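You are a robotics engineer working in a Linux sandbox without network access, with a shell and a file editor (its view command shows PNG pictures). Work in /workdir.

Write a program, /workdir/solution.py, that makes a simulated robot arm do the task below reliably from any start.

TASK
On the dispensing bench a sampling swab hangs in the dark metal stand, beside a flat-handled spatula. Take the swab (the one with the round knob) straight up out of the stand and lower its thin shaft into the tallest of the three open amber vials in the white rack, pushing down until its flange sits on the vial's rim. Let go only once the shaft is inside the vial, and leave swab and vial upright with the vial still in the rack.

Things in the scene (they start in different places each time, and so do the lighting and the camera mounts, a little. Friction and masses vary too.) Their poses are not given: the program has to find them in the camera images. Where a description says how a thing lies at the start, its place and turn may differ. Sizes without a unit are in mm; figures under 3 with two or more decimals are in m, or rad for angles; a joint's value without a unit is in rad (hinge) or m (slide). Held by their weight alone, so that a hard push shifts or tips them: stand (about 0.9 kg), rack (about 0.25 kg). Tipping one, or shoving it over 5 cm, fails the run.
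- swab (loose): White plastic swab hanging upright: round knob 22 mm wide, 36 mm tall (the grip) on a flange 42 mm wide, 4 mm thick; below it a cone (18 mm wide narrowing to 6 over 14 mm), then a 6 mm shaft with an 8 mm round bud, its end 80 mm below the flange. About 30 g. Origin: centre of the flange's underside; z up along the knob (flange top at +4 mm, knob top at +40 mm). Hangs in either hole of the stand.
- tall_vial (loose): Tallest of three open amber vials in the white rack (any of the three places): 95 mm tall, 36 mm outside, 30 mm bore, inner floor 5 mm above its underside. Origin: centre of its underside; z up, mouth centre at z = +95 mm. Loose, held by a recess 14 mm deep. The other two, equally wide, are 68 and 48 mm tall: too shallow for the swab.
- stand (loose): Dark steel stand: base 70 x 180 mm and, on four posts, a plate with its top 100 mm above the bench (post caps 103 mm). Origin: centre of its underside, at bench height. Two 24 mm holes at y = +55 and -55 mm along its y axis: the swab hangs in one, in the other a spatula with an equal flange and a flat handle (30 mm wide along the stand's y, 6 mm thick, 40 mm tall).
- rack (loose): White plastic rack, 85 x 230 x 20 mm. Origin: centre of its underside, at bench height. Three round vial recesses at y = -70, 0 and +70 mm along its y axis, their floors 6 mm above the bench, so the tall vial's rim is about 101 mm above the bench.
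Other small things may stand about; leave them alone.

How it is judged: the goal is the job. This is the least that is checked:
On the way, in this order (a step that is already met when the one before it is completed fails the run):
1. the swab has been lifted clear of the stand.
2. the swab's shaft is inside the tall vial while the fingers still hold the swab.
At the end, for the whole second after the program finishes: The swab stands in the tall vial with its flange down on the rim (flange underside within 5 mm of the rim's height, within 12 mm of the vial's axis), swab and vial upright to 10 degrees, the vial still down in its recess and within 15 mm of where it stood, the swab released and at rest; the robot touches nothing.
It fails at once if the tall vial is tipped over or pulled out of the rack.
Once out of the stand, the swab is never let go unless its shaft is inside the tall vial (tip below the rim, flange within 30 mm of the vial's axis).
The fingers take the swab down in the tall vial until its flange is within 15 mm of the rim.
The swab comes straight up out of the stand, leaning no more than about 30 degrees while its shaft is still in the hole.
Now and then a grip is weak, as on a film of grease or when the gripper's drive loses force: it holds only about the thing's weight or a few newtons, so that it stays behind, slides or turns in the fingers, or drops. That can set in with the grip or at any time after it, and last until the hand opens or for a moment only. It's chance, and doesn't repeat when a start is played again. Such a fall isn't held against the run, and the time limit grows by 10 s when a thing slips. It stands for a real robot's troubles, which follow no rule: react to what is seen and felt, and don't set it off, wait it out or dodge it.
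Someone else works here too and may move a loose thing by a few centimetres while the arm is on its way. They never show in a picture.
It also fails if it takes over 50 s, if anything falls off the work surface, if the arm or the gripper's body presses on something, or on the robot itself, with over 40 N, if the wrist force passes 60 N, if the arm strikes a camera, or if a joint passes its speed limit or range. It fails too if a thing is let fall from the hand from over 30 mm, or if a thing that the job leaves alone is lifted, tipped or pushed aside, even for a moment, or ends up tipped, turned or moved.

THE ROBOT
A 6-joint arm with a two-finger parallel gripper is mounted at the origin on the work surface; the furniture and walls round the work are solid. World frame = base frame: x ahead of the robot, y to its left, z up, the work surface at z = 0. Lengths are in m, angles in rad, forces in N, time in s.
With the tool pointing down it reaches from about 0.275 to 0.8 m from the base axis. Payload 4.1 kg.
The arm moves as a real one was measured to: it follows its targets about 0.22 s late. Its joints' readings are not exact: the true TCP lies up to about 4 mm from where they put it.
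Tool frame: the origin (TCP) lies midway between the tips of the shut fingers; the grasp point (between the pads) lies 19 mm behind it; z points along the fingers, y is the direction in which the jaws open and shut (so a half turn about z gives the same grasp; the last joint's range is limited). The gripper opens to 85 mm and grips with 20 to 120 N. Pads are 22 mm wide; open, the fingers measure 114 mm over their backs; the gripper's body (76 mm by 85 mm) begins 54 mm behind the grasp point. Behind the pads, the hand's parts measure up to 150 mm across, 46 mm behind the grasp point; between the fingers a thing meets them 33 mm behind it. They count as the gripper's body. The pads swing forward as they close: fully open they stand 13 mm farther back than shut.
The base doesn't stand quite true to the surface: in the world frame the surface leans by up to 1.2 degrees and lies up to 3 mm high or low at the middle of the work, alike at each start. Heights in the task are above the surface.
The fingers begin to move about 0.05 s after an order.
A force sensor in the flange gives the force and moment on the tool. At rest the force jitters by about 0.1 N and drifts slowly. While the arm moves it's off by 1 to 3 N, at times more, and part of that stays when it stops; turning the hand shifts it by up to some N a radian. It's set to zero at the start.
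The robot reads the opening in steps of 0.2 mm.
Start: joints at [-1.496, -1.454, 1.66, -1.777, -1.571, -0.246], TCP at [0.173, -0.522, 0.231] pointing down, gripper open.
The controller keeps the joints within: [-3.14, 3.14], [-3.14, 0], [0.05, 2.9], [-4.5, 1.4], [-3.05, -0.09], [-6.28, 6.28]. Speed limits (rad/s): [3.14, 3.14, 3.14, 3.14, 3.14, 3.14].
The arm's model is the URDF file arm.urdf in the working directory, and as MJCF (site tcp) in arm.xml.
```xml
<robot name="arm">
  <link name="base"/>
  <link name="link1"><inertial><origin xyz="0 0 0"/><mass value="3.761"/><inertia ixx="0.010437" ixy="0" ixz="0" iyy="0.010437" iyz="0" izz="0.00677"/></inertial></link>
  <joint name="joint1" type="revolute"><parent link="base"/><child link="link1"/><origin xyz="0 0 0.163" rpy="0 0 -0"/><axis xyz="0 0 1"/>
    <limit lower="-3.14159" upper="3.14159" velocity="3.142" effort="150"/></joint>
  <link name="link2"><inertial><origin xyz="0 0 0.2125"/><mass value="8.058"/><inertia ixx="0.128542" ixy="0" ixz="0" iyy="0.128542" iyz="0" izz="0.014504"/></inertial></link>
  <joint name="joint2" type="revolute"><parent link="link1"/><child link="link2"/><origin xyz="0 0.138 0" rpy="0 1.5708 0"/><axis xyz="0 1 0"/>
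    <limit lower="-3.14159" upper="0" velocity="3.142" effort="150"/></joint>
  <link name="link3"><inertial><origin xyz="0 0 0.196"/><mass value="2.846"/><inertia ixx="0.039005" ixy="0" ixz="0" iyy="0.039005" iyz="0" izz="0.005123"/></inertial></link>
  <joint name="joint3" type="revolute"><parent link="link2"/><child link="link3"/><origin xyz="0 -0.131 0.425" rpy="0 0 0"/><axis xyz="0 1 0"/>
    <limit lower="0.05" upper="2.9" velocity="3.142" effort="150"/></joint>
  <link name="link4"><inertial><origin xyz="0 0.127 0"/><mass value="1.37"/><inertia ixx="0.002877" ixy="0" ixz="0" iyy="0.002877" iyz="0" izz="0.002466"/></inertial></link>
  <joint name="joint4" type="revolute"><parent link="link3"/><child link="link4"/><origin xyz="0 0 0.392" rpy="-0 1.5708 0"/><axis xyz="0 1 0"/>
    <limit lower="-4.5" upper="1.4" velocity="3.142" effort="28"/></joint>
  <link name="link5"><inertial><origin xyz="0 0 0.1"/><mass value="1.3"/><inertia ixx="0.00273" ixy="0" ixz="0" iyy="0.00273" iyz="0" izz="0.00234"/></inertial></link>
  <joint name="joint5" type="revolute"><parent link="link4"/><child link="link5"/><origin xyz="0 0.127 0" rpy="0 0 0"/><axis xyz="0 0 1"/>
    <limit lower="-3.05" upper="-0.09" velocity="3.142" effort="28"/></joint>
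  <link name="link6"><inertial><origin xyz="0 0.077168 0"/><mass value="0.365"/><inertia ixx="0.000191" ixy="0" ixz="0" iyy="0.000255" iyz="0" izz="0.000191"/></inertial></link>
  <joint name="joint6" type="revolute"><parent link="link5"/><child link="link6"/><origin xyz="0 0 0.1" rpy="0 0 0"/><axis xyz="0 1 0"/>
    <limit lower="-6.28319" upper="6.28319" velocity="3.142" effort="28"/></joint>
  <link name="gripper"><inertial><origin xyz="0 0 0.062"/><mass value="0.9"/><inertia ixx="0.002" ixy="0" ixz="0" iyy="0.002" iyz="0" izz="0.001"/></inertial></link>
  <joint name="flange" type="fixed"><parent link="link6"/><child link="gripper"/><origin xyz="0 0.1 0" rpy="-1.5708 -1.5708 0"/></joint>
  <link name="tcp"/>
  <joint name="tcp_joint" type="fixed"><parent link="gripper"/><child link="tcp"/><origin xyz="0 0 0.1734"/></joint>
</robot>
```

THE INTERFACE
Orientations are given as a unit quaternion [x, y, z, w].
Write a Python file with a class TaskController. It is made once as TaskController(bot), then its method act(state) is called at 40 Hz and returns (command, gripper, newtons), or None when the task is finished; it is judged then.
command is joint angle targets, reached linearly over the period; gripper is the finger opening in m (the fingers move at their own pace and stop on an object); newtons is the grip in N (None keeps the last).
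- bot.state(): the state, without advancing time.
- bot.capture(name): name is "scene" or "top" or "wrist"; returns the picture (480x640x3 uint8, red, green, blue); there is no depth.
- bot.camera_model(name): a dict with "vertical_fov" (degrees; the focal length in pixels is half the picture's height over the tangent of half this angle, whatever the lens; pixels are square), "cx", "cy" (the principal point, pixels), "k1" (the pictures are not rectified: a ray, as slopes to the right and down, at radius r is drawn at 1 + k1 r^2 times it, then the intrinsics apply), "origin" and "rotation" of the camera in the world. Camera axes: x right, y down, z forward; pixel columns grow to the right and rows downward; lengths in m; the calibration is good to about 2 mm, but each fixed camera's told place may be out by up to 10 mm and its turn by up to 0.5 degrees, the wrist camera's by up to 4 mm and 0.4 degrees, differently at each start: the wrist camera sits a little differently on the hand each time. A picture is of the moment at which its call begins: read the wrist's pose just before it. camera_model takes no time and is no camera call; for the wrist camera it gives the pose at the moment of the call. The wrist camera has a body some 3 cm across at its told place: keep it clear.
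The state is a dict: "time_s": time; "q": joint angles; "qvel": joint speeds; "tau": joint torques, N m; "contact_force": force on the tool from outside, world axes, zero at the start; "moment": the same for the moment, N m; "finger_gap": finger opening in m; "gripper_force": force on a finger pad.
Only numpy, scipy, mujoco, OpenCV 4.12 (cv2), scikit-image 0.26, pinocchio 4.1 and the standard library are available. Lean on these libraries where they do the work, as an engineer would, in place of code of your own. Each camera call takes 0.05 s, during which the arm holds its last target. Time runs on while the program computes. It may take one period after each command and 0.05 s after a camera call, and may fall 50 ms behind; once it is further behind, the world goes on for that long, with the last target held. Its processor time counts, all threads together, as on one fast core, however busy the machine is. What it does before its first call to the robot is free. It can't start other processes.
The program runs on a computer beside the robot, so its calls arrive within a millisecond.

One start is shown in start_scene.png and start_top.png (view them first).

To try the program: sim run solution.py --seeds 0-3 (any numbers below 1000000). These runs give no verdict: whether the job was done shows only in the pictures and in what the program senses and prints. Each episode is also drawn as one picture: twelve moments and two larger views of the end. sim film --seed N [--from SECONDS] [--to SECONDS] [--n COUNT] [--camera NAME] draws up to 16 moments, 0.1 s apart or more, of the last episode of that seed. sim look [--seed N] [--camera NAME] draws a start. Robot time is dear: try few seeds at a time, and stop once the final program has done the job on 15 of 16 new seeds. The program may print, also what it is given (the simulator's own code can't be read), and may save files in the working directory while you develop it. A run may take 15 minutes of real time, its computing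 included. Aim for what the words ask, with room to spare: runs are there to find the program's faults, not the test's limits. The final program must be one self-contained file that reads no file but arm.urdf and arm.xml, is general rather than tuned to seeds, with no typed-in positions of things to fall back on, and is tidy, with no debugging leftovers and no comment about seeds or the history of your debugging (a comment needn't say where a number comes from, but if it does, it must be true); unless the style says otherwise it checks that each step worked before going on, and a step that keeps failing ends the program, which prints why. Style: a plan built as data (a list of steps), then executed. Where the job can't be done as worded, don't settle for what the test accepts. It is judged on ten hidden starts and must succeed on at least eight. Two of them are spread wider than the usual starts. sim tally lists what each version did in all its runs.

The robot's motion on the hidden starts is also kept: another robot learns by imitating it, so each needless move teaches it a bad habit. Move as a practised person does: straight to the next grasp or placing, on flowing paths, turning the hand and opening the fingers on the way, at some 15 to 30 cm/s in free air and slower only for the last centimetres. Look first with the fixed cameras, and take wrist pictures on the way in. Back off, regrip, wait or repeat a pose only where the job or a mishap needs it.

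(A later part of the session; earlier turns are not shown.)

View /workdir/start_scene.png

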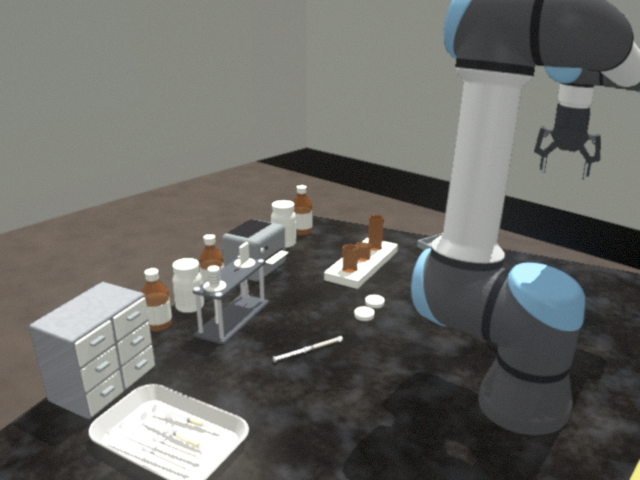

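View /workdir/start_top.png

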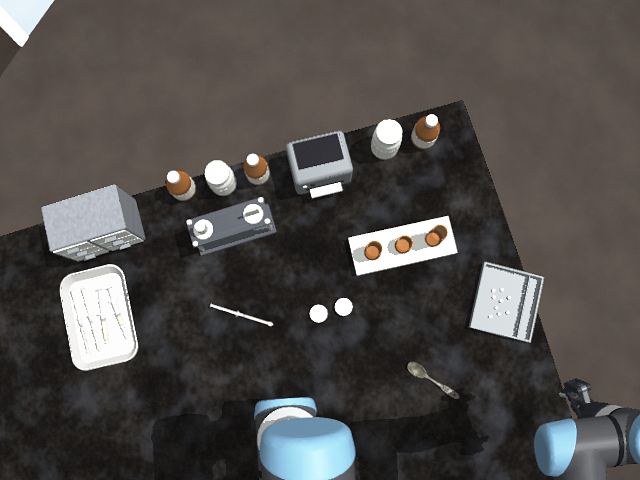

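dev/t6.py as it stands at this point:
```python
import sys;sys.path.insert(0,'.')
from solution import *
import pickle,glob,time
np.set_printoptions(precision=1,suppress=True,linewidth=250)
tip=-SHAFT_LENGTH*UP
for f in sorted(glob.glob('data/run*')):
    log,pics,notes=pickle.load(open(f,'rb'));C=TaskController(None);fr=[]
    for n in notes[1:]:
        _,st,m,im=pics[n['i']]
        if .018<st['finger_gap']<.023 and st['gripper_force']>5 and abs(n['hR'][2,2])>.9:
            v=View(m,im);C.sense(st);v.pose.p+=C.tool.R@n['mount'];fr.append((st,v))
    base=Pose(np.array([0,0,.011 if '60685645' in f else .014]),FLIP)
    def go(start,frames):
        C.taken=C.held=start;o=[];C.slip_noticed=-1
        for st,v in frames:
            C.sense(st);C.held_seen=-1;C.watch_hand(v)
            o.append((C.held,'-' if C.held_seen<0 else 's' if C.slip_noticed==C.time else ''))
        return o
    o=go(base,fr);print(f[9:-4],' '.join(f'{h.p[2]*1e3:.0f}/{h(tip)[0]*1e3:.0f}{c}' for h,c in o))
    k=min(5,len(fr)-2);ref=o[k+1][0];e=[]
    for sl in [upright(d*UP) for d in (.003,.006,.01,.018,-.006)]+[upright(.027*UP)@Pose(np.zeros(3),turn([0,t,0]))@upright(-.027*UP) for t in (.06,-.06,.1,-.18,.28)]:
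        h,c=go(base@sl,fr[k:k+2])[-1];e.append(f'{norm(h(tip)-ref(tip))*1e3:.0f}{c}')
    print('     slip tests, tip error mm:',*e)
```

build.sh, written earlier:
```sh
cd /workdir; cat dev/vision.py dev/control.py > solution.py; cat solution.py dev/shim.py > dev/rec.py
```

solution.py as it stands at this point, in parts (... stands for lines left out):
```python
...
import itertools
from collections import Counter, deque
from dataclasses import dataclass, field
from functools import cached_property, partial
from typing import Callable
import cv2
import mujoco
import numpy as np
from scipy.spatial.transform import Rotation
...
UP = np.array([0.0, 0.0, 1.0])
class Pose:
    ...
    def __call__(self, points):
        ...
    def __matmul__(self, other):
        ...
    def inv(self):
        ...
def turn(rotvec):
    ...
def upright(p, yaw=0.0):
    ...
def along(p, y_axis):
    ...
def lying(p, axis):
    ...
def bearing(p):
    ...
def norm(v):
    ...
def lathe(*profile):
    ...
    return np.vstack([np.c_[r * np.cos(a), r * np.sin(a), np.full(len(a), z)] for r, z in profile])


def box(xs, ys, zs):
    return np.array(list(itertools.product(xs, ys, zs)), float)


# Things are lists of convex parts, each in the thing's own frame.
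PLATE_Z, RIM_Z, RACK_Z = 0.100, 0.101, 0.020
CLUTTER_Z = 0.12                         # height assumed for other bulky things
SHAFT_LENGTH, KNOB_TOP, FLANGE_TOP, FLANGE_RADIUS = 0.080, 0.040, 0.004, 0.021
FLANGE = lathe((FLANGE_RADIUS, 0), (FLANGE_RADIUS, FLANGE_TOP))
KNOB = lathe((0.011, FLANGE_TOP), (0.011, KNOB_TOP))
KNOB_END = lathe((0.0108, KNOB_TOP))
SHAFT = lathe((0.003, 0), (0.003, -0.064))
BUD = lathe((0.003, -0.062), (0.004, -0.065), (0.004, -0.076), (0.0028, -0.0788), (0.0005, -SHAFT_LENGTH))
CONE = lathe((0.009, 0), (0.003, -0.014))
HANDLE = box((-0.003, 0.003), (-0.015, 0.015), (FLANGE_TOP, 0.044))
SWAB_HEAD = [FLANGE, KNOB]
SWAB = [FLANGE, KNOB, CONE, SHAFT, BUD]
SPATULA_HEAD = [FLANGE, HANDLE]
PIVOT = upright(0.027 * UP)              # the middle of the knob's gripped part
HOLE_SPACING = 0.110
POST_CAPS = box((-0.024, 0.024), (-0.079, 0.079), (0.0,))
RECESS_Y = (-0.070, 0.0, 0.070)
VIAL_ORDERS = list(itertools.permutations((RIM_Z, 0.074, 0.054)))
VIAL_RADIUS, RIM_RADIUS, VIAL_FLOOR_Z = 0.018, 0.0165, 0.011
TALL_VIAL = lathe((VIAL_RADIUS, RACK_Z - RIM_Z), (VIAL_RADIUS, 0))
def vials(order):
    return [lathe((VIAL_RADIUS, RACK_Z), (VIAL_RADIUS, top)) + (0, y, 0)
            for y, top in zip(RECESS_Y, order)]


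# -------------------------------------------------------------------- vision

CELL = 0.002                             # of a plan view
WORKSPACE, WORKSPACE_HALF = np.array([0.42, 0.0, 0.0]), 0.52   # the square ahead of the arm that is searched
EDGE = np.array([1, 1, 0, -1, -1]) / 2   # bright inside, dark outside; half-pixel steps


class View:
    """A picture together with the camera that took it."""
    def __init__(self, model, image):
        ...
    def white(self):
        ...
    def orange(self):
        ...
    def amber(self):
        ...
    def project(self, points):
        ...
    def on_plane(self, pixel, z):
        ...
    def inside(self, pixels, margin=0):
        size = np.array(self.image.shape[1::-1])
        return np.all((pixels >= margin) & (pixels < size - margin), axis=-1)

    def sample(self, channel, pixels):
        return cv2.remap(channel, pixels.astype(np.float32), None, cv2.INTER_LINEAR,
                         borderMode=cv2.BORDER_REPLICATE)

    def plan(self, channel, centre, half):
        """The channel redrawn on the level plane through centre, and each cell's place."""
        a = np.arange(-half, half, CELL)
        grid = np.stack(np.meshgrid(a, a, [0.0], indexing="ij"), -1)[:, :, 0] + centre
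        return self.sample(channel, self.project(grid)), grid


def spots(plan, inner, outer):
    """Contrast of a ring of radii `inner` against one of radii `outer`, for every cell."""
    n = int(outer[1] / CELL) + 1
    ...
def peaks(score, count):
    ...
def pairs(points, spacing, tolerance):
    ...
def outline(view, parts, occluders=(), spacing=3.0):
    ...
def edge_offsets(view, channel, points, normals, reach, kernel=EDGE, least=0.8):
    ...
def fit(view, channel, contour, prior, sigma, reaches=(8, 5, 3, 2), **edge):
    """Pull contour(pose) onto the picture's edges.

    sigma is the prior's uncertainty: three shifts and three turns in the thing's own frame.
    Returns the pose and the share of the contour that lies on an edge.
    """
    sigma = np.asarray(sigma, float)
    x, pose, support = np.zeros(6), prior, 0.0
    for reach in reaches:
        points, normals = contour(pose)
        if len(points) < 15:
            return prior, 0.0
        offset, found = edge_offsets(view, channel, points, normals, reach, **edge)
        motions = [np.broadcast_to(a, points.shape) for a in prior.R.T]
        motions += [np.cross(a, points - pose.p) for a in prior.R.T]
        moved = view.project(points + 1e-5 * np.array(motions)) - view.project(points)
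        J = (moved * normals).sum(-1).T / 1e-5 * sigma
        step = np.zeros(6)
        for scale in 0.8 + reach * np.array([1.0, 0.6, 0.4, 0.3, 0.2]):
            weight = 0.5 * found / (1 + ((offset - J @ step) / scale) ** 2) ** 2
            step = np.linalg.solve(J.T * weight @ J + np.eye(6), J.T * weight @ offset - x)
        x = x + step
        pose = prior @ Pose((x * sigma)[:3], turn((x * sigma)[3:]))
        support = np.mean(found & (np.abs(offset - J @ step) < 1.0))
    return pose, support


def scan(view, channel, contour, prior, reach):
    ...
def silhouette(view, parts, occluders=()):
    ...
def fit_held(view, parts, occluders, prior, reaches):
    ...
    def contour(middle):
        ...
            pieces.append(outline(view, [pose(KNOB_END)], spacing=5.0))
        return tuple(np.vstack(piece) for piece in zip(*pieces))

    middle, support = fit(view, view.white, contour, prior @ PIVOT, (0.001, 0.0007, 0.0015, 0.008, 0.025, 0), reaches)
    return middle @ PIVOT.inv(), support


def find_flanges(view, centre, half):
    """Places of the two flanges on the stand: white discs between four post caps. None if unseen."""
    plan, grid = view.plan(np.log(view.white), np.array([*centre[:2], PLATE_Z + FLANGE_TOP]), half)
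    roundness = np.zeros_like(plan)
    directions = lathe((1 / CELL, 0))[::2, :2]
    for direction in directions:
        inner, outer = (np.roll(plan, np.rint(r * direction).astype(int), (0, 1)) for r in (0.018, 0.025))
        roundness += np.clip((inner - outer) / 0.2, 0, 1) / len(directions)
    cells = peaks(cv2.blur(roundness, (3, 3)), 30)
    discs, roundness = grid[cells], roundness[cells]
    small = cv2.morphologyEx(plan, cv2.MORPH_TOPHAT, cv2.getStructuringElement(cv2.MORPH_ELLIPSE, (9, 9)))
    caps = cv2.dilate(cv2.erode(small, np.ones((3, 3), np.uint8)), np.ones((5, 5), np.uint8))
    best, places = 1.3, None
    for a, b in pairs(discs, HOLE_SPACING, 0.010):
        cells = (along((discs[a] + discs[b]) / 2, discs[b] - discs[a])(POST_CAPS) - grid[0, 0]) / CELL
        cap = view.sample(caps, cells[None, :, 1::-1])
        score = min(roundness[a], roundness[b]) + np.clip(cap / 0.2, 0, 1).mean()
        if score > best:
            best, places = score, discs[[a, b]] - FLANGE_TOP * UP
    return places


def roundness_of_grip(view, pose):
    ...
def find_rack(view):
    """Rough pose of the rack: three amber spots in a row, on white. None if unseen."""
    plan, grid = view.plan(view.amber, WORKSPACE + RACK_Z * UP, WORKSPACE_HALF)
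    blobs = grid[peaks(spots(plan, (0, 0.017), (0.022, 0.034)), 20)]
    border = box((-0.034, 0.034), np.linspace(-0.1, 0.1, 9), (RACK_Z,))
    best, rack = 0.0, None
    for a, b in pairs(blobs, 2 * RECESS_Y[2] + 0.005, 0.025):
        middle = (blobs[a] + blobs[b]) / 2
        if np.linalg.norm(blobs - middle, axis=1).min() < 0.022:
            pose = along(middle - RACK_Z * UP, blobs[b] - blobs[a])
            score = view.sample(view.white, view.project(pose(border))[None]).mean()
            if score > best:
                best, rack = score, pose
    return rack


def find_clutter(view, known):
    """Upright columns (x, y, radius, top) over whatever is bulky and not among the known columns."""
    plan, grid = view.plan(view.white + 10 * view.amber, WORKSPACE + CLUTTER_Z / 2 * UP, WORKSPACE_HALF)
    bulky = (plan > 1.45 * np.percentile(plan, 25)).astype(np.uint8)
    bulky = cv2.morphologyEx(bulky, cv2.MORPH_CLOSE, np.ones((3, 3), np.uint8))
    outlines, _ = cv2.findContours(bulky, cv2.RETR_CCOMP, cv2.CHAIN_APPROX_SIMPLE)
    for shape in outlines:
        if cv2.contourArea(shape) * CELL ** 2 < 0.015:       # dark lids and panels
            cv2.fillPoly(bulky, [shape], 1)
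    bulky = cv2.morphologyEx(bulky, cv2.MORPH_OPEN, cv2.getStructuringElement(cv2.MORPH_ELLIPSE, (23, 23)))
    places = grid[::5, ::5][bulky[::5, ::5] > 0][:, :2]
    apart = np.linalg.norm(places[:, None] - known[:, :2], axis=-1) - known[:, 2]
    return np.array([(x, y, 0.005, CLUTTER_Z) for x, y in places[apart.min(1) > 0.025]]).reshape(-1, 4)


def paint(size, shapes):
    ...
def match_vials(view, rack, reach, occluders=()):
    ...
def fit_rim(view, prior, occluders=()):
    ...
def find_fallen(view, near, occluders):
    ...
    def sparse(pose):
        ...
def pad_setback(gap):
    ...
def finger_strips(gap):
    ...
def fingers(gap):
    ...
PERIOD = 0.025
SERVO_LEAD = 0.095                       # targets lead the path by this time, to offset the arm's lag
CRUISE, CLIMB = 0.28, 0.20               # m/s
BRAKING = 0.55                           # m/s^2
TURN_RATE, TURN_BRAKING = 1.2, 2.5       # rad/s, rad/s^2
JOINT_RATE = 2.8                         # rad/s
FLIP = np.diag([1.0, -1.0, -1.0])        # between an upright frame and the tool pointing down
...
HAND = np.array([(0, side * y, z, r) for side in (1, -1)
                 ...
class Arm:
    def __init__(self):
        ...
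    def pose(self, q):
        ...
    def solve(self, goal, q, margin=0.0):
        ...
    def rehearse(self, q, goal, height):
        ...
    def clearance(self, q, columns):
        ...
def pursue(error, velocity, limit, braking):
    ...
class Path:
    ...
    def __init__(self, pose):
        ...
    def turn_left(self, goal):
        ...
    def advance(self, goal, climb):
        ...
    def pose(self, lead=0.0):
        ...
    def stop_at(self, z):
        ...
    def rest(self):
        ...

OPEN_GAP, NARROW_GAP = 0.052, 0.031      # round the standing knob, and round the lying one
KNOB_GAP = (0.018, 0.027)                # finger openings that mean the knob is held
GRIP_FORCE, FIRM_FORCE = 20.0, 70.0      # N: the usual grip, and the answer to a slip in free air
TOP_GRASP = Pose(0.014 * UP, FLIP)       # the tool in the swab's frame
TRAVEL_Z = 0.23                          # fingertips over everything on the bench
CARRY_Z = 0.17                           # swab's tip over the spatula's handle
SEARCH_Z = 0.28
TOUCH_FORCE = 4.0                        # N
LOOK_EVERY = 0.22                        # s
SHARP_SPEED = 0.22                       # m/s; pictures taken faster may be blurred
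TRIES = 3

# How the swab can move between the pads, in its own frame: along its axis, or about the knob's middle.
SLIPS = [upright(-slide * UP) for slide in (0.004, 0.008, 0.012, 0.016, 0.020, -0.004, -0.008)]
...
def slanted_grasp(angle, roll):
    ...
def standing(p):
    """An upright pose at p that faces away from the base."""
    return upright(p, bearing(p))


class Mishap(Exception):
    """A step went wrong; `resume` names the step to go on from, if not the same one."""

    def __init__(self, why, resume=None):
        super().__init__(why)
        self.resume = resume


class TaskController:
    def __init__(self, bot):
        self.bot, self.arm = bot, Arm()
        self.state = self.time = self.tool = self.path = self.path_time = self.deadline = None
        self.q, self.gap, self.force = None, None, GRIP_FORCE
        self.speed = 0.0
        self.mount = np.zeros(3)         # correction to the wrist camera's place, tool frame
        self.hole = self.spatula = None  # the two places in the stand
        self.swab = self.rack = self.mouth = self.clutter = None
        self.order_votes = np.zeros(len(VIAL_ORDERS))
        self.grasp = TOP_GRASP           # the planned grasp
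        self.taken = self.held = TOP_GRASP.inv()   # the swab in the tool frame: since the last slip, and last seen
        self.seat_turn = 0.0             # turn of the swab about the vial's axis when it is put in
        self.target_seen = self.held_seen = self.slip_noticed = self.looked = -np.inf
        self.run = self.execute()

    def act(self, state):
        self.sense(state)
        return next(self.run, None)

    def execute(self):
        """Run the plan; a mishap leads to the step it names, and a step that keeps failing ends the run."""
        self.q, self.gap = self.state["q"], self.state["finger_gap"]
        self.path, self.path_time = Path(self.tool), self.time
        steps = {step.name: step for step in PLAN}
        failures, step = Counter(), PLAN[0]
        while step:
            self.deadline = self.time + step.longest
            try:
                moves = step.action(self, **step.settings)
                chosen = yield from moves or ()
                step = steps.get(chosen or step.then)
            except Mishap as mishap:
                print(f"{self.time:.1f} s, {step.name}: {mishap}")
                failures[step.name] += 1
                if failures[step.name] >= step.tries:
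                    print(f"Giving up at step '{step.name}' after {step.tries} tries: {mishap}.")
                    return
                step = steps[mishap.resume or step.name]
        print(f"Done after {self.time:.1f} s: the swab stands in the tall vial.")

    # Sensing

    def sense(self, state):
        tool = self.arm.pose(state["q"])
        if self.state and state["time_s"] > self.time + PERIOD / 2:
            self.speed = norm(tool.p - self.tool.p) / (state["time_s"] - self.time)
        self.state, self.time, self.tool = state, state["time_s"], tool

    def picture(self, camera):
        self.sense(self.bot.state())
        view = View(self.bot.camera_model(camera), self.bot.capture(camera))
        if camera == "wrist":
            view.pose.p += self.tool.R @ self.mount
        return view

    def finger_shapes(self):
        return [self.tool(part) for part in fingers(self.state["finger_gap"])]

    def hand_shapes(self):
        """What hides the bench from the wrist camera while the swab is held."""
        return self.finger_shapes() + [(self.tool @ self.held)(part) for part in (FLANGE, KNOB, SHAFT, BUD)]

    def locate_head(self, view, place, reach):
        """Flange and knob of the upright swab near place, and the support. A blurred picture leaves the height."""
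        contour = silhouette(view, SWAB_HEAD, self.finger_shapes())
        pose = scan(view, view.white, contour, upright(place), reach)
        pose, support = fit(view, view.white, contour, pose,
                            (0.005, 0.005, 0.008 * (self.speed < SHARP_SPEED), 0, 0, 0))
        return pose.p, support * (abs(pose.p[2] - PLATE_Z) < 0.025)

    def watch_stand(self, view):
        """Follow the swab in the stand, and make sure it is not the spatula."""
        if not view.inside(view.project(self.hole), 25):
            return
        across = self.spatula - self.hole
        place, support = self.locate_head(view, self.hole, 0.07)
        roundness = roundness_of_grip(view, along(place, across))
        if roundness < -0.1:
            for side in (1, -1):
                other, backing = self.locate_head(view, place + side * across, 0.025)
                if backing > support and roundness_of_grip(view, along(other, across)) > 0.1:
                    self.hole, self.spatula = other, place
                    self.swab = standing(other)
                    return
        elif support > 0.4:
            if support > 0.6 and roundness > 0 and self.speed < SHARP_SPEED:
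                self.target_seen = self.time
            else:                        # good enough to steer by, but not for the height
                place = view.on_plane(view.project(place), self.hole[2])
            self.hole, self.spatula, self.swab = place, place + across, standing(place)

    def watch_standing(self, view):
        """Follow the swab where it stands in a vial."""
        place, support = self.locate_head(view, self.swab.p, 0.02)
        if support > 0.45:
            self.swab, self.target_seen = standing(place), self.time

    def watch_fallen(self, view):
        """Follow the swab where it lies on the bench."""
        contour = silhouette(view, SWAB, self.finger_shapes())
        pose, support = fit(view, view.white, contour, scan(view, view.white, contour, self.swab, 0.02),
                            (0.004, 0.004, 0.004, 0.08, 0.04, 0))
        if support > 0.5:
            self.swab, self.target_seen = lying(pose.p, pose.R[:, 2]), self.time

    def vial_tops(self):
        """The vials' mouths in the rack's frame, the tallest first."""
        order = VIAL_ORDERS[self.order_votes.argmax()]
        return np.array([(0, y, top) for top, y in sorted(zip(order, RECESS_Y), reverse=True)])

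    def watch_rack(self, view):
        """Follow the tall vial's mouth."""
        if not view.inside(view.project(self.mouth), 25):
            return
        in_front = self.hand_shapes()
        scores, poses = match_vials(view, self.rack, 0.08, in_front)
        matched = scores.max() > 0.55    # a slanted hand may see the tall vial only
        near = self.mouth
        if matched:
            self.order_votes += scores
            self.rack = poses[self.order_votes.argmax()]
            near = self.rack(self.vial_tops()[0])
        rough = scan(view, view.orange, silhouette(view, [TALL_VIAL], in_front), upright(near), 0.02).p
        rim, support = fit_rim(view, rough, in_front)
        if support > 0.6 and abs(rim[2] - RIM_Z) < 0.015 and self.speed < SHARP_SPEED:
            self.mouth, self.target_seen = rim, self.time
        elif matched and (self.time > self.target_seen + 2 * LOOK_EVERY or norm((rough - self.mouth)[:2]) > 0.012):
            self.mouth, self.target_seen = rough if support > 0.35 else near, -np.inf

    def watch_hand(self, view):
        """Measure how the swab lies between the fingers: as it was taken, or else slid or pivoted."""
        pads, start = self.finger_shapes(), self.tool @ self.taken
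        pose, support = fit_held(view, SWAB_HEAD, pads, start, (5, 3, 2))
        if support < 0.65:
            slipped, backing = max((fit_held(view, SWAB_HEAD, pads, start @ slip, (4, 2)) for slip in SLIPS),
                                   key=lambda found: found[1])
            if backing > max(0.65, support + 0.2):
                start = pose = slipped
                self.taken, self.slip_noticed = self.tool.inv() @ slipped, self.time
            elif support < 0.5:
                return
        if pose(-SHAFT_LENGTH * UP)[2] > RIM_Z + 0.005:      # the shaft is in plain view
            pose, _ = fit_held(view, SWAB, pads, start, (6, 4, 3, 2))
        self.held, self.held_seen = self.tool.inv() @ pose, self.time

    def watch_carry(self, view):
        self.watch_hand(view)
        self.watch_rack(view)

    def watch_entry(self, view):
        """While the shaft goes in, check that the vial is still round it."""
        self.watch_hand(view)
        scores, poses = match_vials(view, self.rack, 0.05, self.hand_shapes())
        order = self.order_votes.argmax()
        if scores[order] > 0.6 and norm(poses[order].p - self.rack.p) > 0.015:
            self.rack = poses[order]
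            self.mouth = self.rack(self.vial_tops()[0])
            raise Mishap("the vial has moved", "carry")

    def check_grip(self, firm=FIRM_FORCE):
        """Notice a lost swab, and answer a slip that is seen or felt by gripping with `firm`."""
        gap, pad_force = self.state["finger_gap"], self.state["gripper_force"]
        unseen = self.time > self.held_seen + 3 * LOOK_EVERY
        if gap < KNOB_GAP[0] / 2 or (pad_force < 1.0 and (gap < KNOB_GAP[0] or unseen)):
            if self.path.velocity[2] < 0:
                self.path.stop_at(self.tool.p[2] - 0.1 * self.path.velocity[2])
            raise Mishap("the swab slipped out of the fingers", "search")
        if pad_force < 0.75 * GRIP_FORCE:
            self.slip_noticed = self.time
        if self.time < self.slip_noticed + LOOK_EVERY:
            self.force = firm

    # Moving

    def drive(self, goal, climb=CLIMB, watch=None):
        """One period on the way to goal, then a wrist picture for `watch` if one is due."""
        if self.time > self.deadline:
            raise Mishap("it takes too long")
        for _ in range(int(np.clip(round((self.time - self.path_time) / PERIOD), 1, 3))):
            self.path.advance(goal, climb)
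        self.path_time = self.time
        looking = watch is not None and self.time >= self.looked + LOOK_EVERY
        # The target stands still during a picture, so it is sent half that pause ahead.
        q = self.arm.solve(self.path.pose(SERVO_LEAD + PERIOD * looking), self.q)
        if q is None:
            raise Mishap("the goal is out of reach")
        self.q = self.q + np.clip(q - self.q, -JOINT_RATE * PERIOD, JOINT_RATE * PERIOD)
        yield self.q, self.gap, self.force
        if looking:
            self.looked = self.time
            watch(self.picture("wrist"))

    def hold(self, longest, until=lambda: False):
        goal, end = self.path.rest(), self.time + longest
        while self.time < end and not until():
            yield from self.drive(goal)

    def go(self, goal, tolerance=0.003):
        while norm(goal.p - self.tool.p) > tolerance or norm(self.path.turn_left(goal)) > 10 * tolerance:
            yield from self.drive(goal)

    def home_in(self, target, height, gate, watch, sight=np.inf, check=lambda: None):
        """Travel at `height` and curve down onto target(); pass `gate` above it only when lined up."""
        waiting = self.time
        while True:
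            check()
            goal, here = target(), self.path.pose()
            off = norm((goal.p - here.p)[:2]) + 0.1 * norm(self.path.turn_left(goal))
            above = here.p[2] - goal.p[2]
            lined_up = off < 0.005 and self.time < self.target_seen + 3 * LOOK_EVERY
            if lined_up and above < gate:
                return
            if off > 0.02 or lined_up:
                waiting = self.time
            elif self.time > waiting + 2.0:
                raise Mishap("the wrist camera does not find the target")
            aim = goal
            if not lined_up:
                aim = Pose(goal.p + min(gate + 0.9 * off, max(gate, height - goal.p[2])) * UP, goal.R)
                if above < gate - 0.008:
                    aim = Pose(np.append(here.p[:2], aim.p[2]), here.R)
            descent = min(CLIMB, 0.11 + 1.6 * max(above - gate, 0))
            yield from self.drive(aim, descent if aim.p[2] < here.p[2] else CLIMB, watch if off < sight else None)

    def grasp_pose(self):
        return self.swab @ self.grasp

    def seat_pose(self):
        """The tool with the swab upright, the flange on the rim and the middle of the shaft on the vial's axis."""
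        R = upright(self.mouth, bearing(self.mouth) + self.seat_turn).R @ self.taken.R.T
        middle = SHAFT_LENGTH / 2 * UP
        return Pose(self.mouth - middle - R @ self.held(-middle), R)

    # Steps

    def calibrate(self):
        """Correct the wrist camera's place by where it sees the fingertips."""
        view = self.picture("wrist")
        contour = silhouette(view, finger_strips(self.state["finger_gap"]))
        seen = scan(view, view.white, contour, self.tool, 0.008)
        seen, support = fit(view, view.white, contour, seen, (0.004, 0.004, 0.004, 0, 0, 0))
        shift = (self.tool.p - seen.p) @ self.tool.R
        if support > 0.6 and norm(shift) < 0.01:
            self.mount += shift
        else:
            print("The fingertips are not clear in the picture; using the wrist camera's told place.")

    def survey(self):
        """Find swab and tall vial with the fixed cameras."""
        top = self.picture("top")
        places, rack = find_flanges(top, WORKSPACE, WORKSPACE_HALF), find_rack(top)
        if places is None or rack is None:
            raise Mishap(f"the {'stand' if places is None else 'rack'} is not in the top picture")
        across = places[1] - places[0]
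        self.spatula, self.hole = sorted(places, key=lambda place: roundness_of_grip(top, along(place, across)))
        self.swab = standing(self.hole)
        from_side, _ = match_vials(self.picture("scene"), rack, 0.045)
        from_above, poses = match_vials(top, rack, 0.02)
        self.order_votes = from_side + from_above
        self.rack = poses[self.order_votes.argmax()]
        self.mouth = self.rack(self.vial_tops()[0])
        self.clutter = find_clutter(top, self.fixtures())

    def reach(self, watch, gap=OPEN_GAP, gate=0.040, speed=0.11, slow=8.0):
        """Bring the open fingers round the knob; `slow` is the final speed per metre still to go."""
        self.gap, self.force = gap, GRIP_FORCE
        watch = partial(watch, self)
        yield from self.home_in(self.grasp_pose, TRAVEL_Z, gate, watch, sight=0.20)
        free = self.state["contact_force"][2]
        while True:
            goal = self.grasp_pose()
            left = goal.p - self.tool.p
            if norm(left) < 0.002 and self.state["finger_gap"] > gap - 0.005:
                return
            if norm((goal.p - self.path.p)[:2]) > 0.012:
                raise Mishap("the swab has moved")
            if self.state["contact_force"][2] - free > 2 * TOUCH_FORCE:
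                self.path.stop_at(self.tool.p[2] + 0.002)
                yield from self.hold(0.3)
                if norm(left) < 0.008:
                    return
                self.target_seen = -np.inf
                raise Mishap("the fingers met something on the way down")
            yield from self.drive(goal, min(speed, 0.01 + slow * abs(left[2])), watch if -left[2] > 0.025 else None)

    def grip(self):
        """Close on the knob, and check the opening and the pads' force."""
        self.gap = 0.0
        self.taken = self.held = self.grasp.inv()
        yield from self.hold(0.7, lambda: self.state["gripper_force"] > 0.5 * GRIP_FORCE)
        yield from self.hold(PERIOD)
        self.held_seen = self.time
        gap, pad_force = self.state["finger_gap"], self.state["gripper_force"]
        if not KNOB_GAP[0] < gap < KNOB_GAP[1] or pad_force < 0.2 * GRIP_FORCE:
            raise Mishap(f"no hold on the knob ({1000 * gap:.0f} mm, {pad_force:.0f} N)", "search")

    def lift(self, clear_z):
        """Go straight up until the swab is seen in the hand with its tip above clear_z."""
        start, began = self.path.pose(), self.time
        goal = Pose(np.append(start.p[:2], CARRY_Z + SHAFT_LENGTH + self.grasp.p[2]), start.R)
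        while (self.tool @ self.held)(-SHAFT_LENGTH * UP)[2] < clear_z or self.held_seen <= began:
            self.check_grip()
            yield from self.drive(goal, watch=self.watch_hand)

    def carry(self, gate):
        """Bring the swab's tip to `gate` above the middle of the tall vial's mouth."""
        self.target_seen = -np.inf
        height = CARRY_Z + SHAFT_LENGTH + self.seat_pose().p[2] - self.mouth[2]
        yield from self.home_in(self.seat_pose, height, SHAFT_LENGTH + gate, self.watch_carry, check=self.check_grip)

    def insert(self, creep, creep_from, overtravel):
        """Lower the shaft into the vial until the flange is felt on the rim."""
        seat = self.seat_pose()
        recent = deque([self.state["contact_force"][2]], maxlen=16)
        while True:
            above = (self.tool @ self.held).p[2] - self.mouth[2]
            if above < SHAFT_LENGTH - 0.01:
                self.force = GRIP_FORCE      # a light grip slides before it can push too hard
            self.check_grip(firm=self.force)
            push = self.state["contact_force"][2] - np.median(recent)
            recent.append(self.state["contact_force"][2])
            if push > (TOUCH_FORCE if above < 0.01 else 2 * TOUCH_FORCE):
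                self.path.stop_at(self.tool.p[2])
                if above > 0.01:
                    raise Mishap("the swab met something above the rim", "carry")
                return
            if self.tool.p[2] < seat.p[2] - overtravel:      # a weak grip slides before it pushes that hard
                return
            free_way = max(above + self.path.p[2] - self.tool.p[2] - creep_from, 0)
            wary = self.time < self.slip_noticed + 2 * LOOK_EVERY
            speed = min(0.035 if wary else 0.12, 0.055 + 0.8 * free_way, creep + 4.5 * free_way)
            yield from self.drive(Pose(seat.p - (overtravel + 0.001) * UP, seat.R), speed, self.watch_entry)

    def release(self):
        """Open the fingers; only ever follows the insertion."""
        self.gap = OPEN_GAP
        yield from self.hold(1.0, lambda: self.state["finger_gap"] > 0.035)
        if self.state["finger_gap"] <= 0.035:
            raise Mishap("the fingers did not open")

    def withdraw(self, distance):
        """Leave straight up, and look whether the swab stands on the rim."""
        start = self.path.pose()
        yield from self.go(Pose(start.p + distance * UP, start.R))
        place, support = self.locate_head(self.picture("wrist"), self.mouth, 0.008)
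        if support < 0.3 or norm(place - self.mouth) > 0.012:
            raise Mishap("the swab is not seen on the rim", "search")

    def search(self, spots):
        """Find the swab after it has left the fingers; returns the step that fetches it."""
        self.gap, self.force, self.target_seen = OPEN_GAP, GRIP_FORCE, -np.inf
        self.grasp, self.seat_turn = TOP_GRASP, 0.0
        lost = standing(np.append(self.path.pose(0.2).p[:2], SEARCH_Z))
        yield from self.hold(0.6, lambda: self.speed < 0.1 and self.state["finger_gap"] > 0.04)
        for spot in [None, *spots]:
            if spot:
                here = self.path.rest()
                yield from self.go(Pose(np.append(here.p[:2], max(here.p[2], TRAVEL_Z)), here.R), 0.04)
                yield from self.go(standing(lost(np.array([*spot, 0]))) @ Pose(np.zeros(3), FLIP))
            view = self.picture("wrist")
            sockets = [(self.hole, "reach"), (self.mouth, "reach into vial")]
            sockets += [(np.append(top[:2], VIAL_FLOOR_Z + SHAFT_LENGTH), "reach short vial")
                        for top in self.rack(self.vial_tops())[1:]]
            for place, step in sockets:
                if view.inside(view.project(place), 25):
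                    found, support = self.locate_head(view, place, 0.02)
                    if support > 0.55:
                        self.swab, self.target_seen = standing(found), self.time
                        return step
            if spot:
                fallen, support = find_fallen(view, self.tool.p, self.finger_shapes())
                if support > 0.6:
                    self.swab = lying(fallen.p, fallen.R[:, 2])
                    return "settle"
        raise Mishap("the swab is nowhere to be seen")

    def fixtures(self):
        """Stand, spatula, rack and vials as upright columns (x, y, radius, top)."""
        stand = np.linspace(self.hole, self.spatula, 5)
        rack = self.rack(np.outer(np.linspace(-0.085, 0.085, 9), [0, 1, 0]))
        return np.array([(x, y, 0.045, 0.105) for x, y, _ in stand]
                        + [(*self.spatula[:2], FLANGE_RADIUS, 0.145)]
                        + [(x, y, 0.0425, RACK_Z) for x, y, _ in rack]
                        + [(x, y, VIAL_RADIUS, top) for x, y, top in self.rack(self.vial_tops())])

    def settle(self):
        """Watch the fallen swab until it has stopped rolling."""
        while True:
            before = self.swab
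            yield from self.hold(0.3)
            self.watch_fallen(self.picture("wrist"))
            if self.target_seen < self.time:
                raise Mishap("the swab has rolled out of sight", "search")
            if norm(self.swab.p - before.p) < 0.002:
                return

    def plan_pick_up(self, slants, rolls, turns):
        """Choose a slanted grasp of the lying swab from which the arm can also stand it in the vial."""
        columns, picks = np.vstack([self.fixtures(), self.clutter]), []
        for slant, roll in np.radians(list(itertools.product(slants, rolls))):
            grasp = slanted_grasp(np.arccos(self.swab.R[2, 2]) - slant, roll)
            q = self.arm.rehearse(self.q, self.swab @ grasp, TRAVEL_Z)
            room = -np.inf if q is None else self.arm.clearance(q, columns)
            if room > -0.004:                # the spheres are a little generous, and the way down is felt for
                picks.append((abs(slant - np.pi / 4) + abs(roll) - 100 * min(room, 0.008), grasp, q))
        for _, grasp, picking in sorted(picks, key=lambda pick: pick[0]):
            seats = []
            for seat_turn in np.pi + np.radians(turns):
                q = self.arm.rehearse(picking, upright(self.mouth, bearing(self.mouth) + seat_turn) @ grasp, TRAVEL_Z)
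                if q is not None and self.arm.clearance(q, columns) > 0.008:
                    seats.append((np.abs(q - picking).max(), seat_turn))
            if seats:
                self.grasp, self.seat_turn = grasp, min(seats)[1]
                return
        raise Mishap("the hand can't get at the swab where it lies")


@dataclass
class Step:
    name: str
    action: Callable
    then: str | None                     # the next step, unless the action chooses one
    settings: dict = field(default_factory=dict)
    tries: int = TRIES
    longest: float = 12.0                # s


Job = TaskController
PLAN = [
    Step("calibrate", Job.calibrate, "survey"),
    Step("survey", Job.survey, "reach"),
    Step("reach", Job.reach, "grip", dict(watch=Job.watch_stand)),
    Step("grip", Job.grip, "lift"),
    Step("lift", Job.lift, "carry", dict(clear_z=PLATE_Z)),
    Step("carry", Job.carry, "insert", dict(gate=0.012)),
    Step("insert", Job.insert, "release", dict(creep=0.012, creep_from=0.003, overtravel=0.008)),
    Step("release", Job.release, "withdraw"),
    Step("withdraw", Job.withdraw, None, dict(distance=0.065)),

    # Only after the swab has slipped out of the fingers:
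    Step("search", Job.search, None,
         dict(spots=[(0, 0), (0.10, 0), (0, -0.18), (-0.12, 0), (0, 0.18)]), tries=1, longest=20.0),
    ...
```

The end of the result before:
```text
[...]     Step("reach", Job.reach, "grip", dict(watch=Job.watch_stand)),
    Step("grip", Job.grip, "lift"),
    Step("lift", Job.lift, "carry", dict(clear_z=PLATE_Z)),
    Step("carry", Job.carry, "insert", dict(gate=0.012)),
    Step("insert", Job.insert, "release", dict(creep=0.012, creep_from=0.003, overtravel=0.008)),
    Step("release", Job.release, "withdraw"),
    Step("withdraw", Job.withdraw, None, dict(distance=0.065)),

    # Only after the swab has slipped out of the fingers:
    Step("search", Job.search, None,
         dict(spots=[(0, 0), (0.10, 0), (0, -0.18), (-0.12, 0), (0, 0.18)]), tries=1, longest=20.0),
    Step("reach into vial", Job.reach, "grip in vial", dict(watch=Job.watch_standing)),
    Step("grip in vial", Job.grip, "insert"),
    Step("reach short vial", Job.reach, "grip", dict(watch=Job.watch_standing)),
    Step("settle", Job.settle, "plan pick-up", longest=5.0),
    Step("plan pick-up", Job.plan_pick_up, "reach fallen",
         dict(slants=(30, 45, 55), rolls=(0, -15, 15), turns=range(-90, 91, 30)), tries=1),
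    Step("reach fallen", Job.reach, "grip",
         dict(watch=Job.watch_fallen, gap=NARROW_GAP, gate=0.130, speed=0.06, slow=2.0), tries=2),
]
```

```bash
cd /workdir; python3 - <<'E'
def R(a,b):
    global s
    assert s.count(a)==1,(a,s.count(a)); s=s.replace(a,b)
s=open('dev/control.py').read()
R('''            slipped, backing = max((fit_held(view, SWAB_HEAD, pads, start @ slip, (4, 2)) for slip in SLIPS),
                                   key=lambda found: found[1])
''','''            slipped, _ = max((fit_held(view, SWAB_HEAD, pads, start @ slip, (4,)) for slip in SLIPS),
                             key=lambda found: found[1])
            slipped, backing = fit_held(view, SWAB_HEAD, pads, slipped, (3, 2))
''')
R("find_flanges(top, WORKSPACE, WORKSPACE_HALF)","find_flanges(top)")
R("def search(self, spots):","def search(self, offsets):")
R("""returns the step that fetches it.\"\"\"""","""returns the step that fetches it.

        It looks first from where the hand is, then from each (outward, sideways) offset from the place of loss.
        \"\"\"""")
R("for spot in [None, *spots]:","for offset in [None, *offsets]:"); s=s.replace("if spot:","if offset:"); R("[*spot, 0]","[*offset, 0]"); R("dict(spots=","dict(offsets=")
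R("A blurred picture leaves the height.","At speed the height is not fitted.")
R("SEARCH_Z = 0.28\n","SEARCH_Z = 0.28                          # fingertips while looking for a fallen swab\n")
R("    def hold(self, longest, until=lambda: False):\n",'    def hold(self, longest, until=lambda: False):\n        """Brake and stay for at most `longest` seconds."""\n')
open('dev/control.py','w').write(s)
s=open('dev/vision.py').read()
R("def find_flanges(view, centre, half):","def find_flanges(view):")
R("np.array([*centre[:2], PLATE_Z + FLANGE_TOP]), half)","PLATE_Z + FLANGE_TOP)")
R("WORKSPACE + RACK_Z * UP, WORKSPACE_HALF)","RACK_Z)");R("WORKSPACE + CLUTTER_Z / 2 * UP, WORKSPACE_HALF)","CLUTTER_Z / 2)")
R('''    def plan(self, channel, centre, half):
        """The channel redrawn on the level plane through centre, and each cell's place."""
        a = np.arange(-half, half, CELL)
        grid = np.stack(np.meshgrid(a, a, [0.0], indexing="ij"), -1)[:, :, 0] + centre
''','''    def plan(self, channel, z):
        """The channel redrawn over the workspace at height z, and each cell's place."""
        a = np.arange(-WORKSPACE_HALF, WORKSPACE_HALF, CELL)
        grid = np.stack(np.meshgrid(a, a, [z], indexing="ij"), -1)[:, :, 0] + WORKSPACE
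''')
R("# Things are lists of convex parts, each in the thing's own frame.\n","# Heights above the bench, and the things' shapes as convex parts in their own frames.\n")
R("Returns the pose and the share of the contour that lies on an edge.","Returns the pose and its support: the share of the contour that lies on an edge.")
R("# of a plan view","# size of a plan view's cells")
open('dev/vision.py','w').write(s)
E
sh dev/build.sh 0.45; awk 'length>120{print FILENAME": "FNR}' solution.py; sed -i 's/        _,st,m,im=pics\[n\[.i.\]\]/        _,st,m,im=pics[min(n["i"],len(pics)-1)]/' dev/t6.py; python3 dev/t6.py | grep slip; time sim run solution.py --seeds 100-107
```

```text
     slip tests, tip error mm: 0 1 1 1 1 5 0 7 1 1
     slip tests, tip error mm: 0 1 1 1 1 7 0 9 1 1
     slip tests, tip error mm: 5 4 4 4 4 5 0 9 6 4
     slip tests, tip error mm: 0 0 0 0 0 5 0 0 1 0
     slip tests, tip error mm: 1 0 0 0 0 2 1 6 0 0
     slip tests, tip error mm: 2 1 1 1 1 2 2 6 3 1
     slip tests, tip error mm: 0 0 0 0 0 5 0 5 1 0
     slip tests, tip error mm: 0 0 0 0 0 5 0 8 0 0
     slip tests, tip error mm: 0 0 0 0 0 0 0 5 1 0
     slip tests, tip error mm: 0 0 0 0 0 0 0 7 6 32-
     slip tests, tip error mm: 2 0 0 0 0 3 0 4 0s 32
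     slip tests, tip error mm: 1 0 0 0 0 3 0 5 0 0
     slip tests, tip error mm: 0 0 0 0 0 0 0 0s 1 0
     slip tests, tip error mm: 0 0 0 0 0 0 0 9 1 0
     slip tests, tip error mm: 3 3s 3 3 3 4 0 7 0 3
     slip tests, tip error mm: 5 0 0 0 0 7 0 8 0 0
     slip tests, tip error mm: 2 3 3 3 3 3 0 5 5 3
     slip tests, tip error mm: 0 0 0 0 0 5 0 0 1s 0
     slip tests, tip error mm: 5 4 4 4 4 6 0 9 4 34
     slip tests, tip error mm: 5 3 3 3 3 5 0 7 3 3
     slip tests, tip error mm: 2 2 2 2 2 6 0 10 6 29
     slip tests, tip error mm: 0 0s 0 0 0 2 0 4 0 0
seed 100: ran (10.62 s)
  peaks (forces smoothed over 0.04 s; joint_speed as a share of its limit): {'wrist_N': 6.77, 'joint_speed': 0.23}
  printed:
    Done after 9.3 s: the swab stands in the tall vial.
seed 101: ran (11.05 s)
  peaks (forces smoothed over 0.04 s; joint_speed as a share of its limit): {'wrist_N': 14.26, 'joint_speed': 0.26}
  printed:
    Done after 9.7 s: the swab stands in the tall vial.
seed 102: ran (10.7 s)
  peaks (forces smoothed over 0.04 s; joint_speed as a share of its limit): {'wrist_N': 15.41, 'joint_speed': 0.22}
  printed:
    Done after 9.3 s: the swab stands in the tall vial.
seed 103: ran (10.0 s)
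  peaks (forces smoothed over 0.04 s; joint_speed as a share of its limit): {'wrist_N': 7.68, 'joint_speed': 0.22}
  printed:
    Done after 8.7 s: the swab stands in the tall vial.
seed 104: ran (10.77 s)
  peaks (forces smoothed over 0.04 s; joint_speed as a share of its limit): {'wrist_N': 8.79, 'joint_speed': 0.26}
  printed:
    Done after 9.4 s: the swab stands in the tall vial.
seed 105: ran (10.27 s, 0.07 s of it while the program computed)
  peaks (forces smoothed over 0.04 s; joint_speed as a share of its limit): {'wrist_N': 12.88, 'joint_speed': 0.22}
  printed:
    Done after 8.9 s: the swab stands in the tall vial.
seed 106: ran (10.95 s)
  peaks (forces smoothed over 0.04 s; joint_speed as a share of its limit): {'wrist_N': 6.43, 'joint_speed': 0.23}
  printed:
    Done after 9.6 s: the swab stands in the tall vial.
seed 107: ran (9.87 s, 0.07 s of it while the program computed)
  peaks (forces smoothed over 0.04 s; joint_speed as a share of its limit): {'wrist_N': 11.7, 'joint_speed': 0.23}
  printed:
    Done after 8.5 s: the swab stands in the tall vial.
seed 100 drawn, picture: /workdir/pics/film_40_100.png
seed 101 drawn, picture: /workdir/pics/film_40_101.png
seed 102 drawn, picture: /workdir/pics/film_40_102.png
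seed 103 drawn, picture: /workdir/pics/film_40_103.png
seed 104 drawn, picture: /workdir/pics/film_40_104.png
seed 105 drawn, picture: /workdir/pics/film_40_105.png
seed 106 drawn, picture: /workdir/pics/film_40_106.png
seed 107 drawn, picture: /workdir/pics/film_40_107.png
8 run

real	2m43.126s
user	0m0.068s
sys	0m0.017s
```

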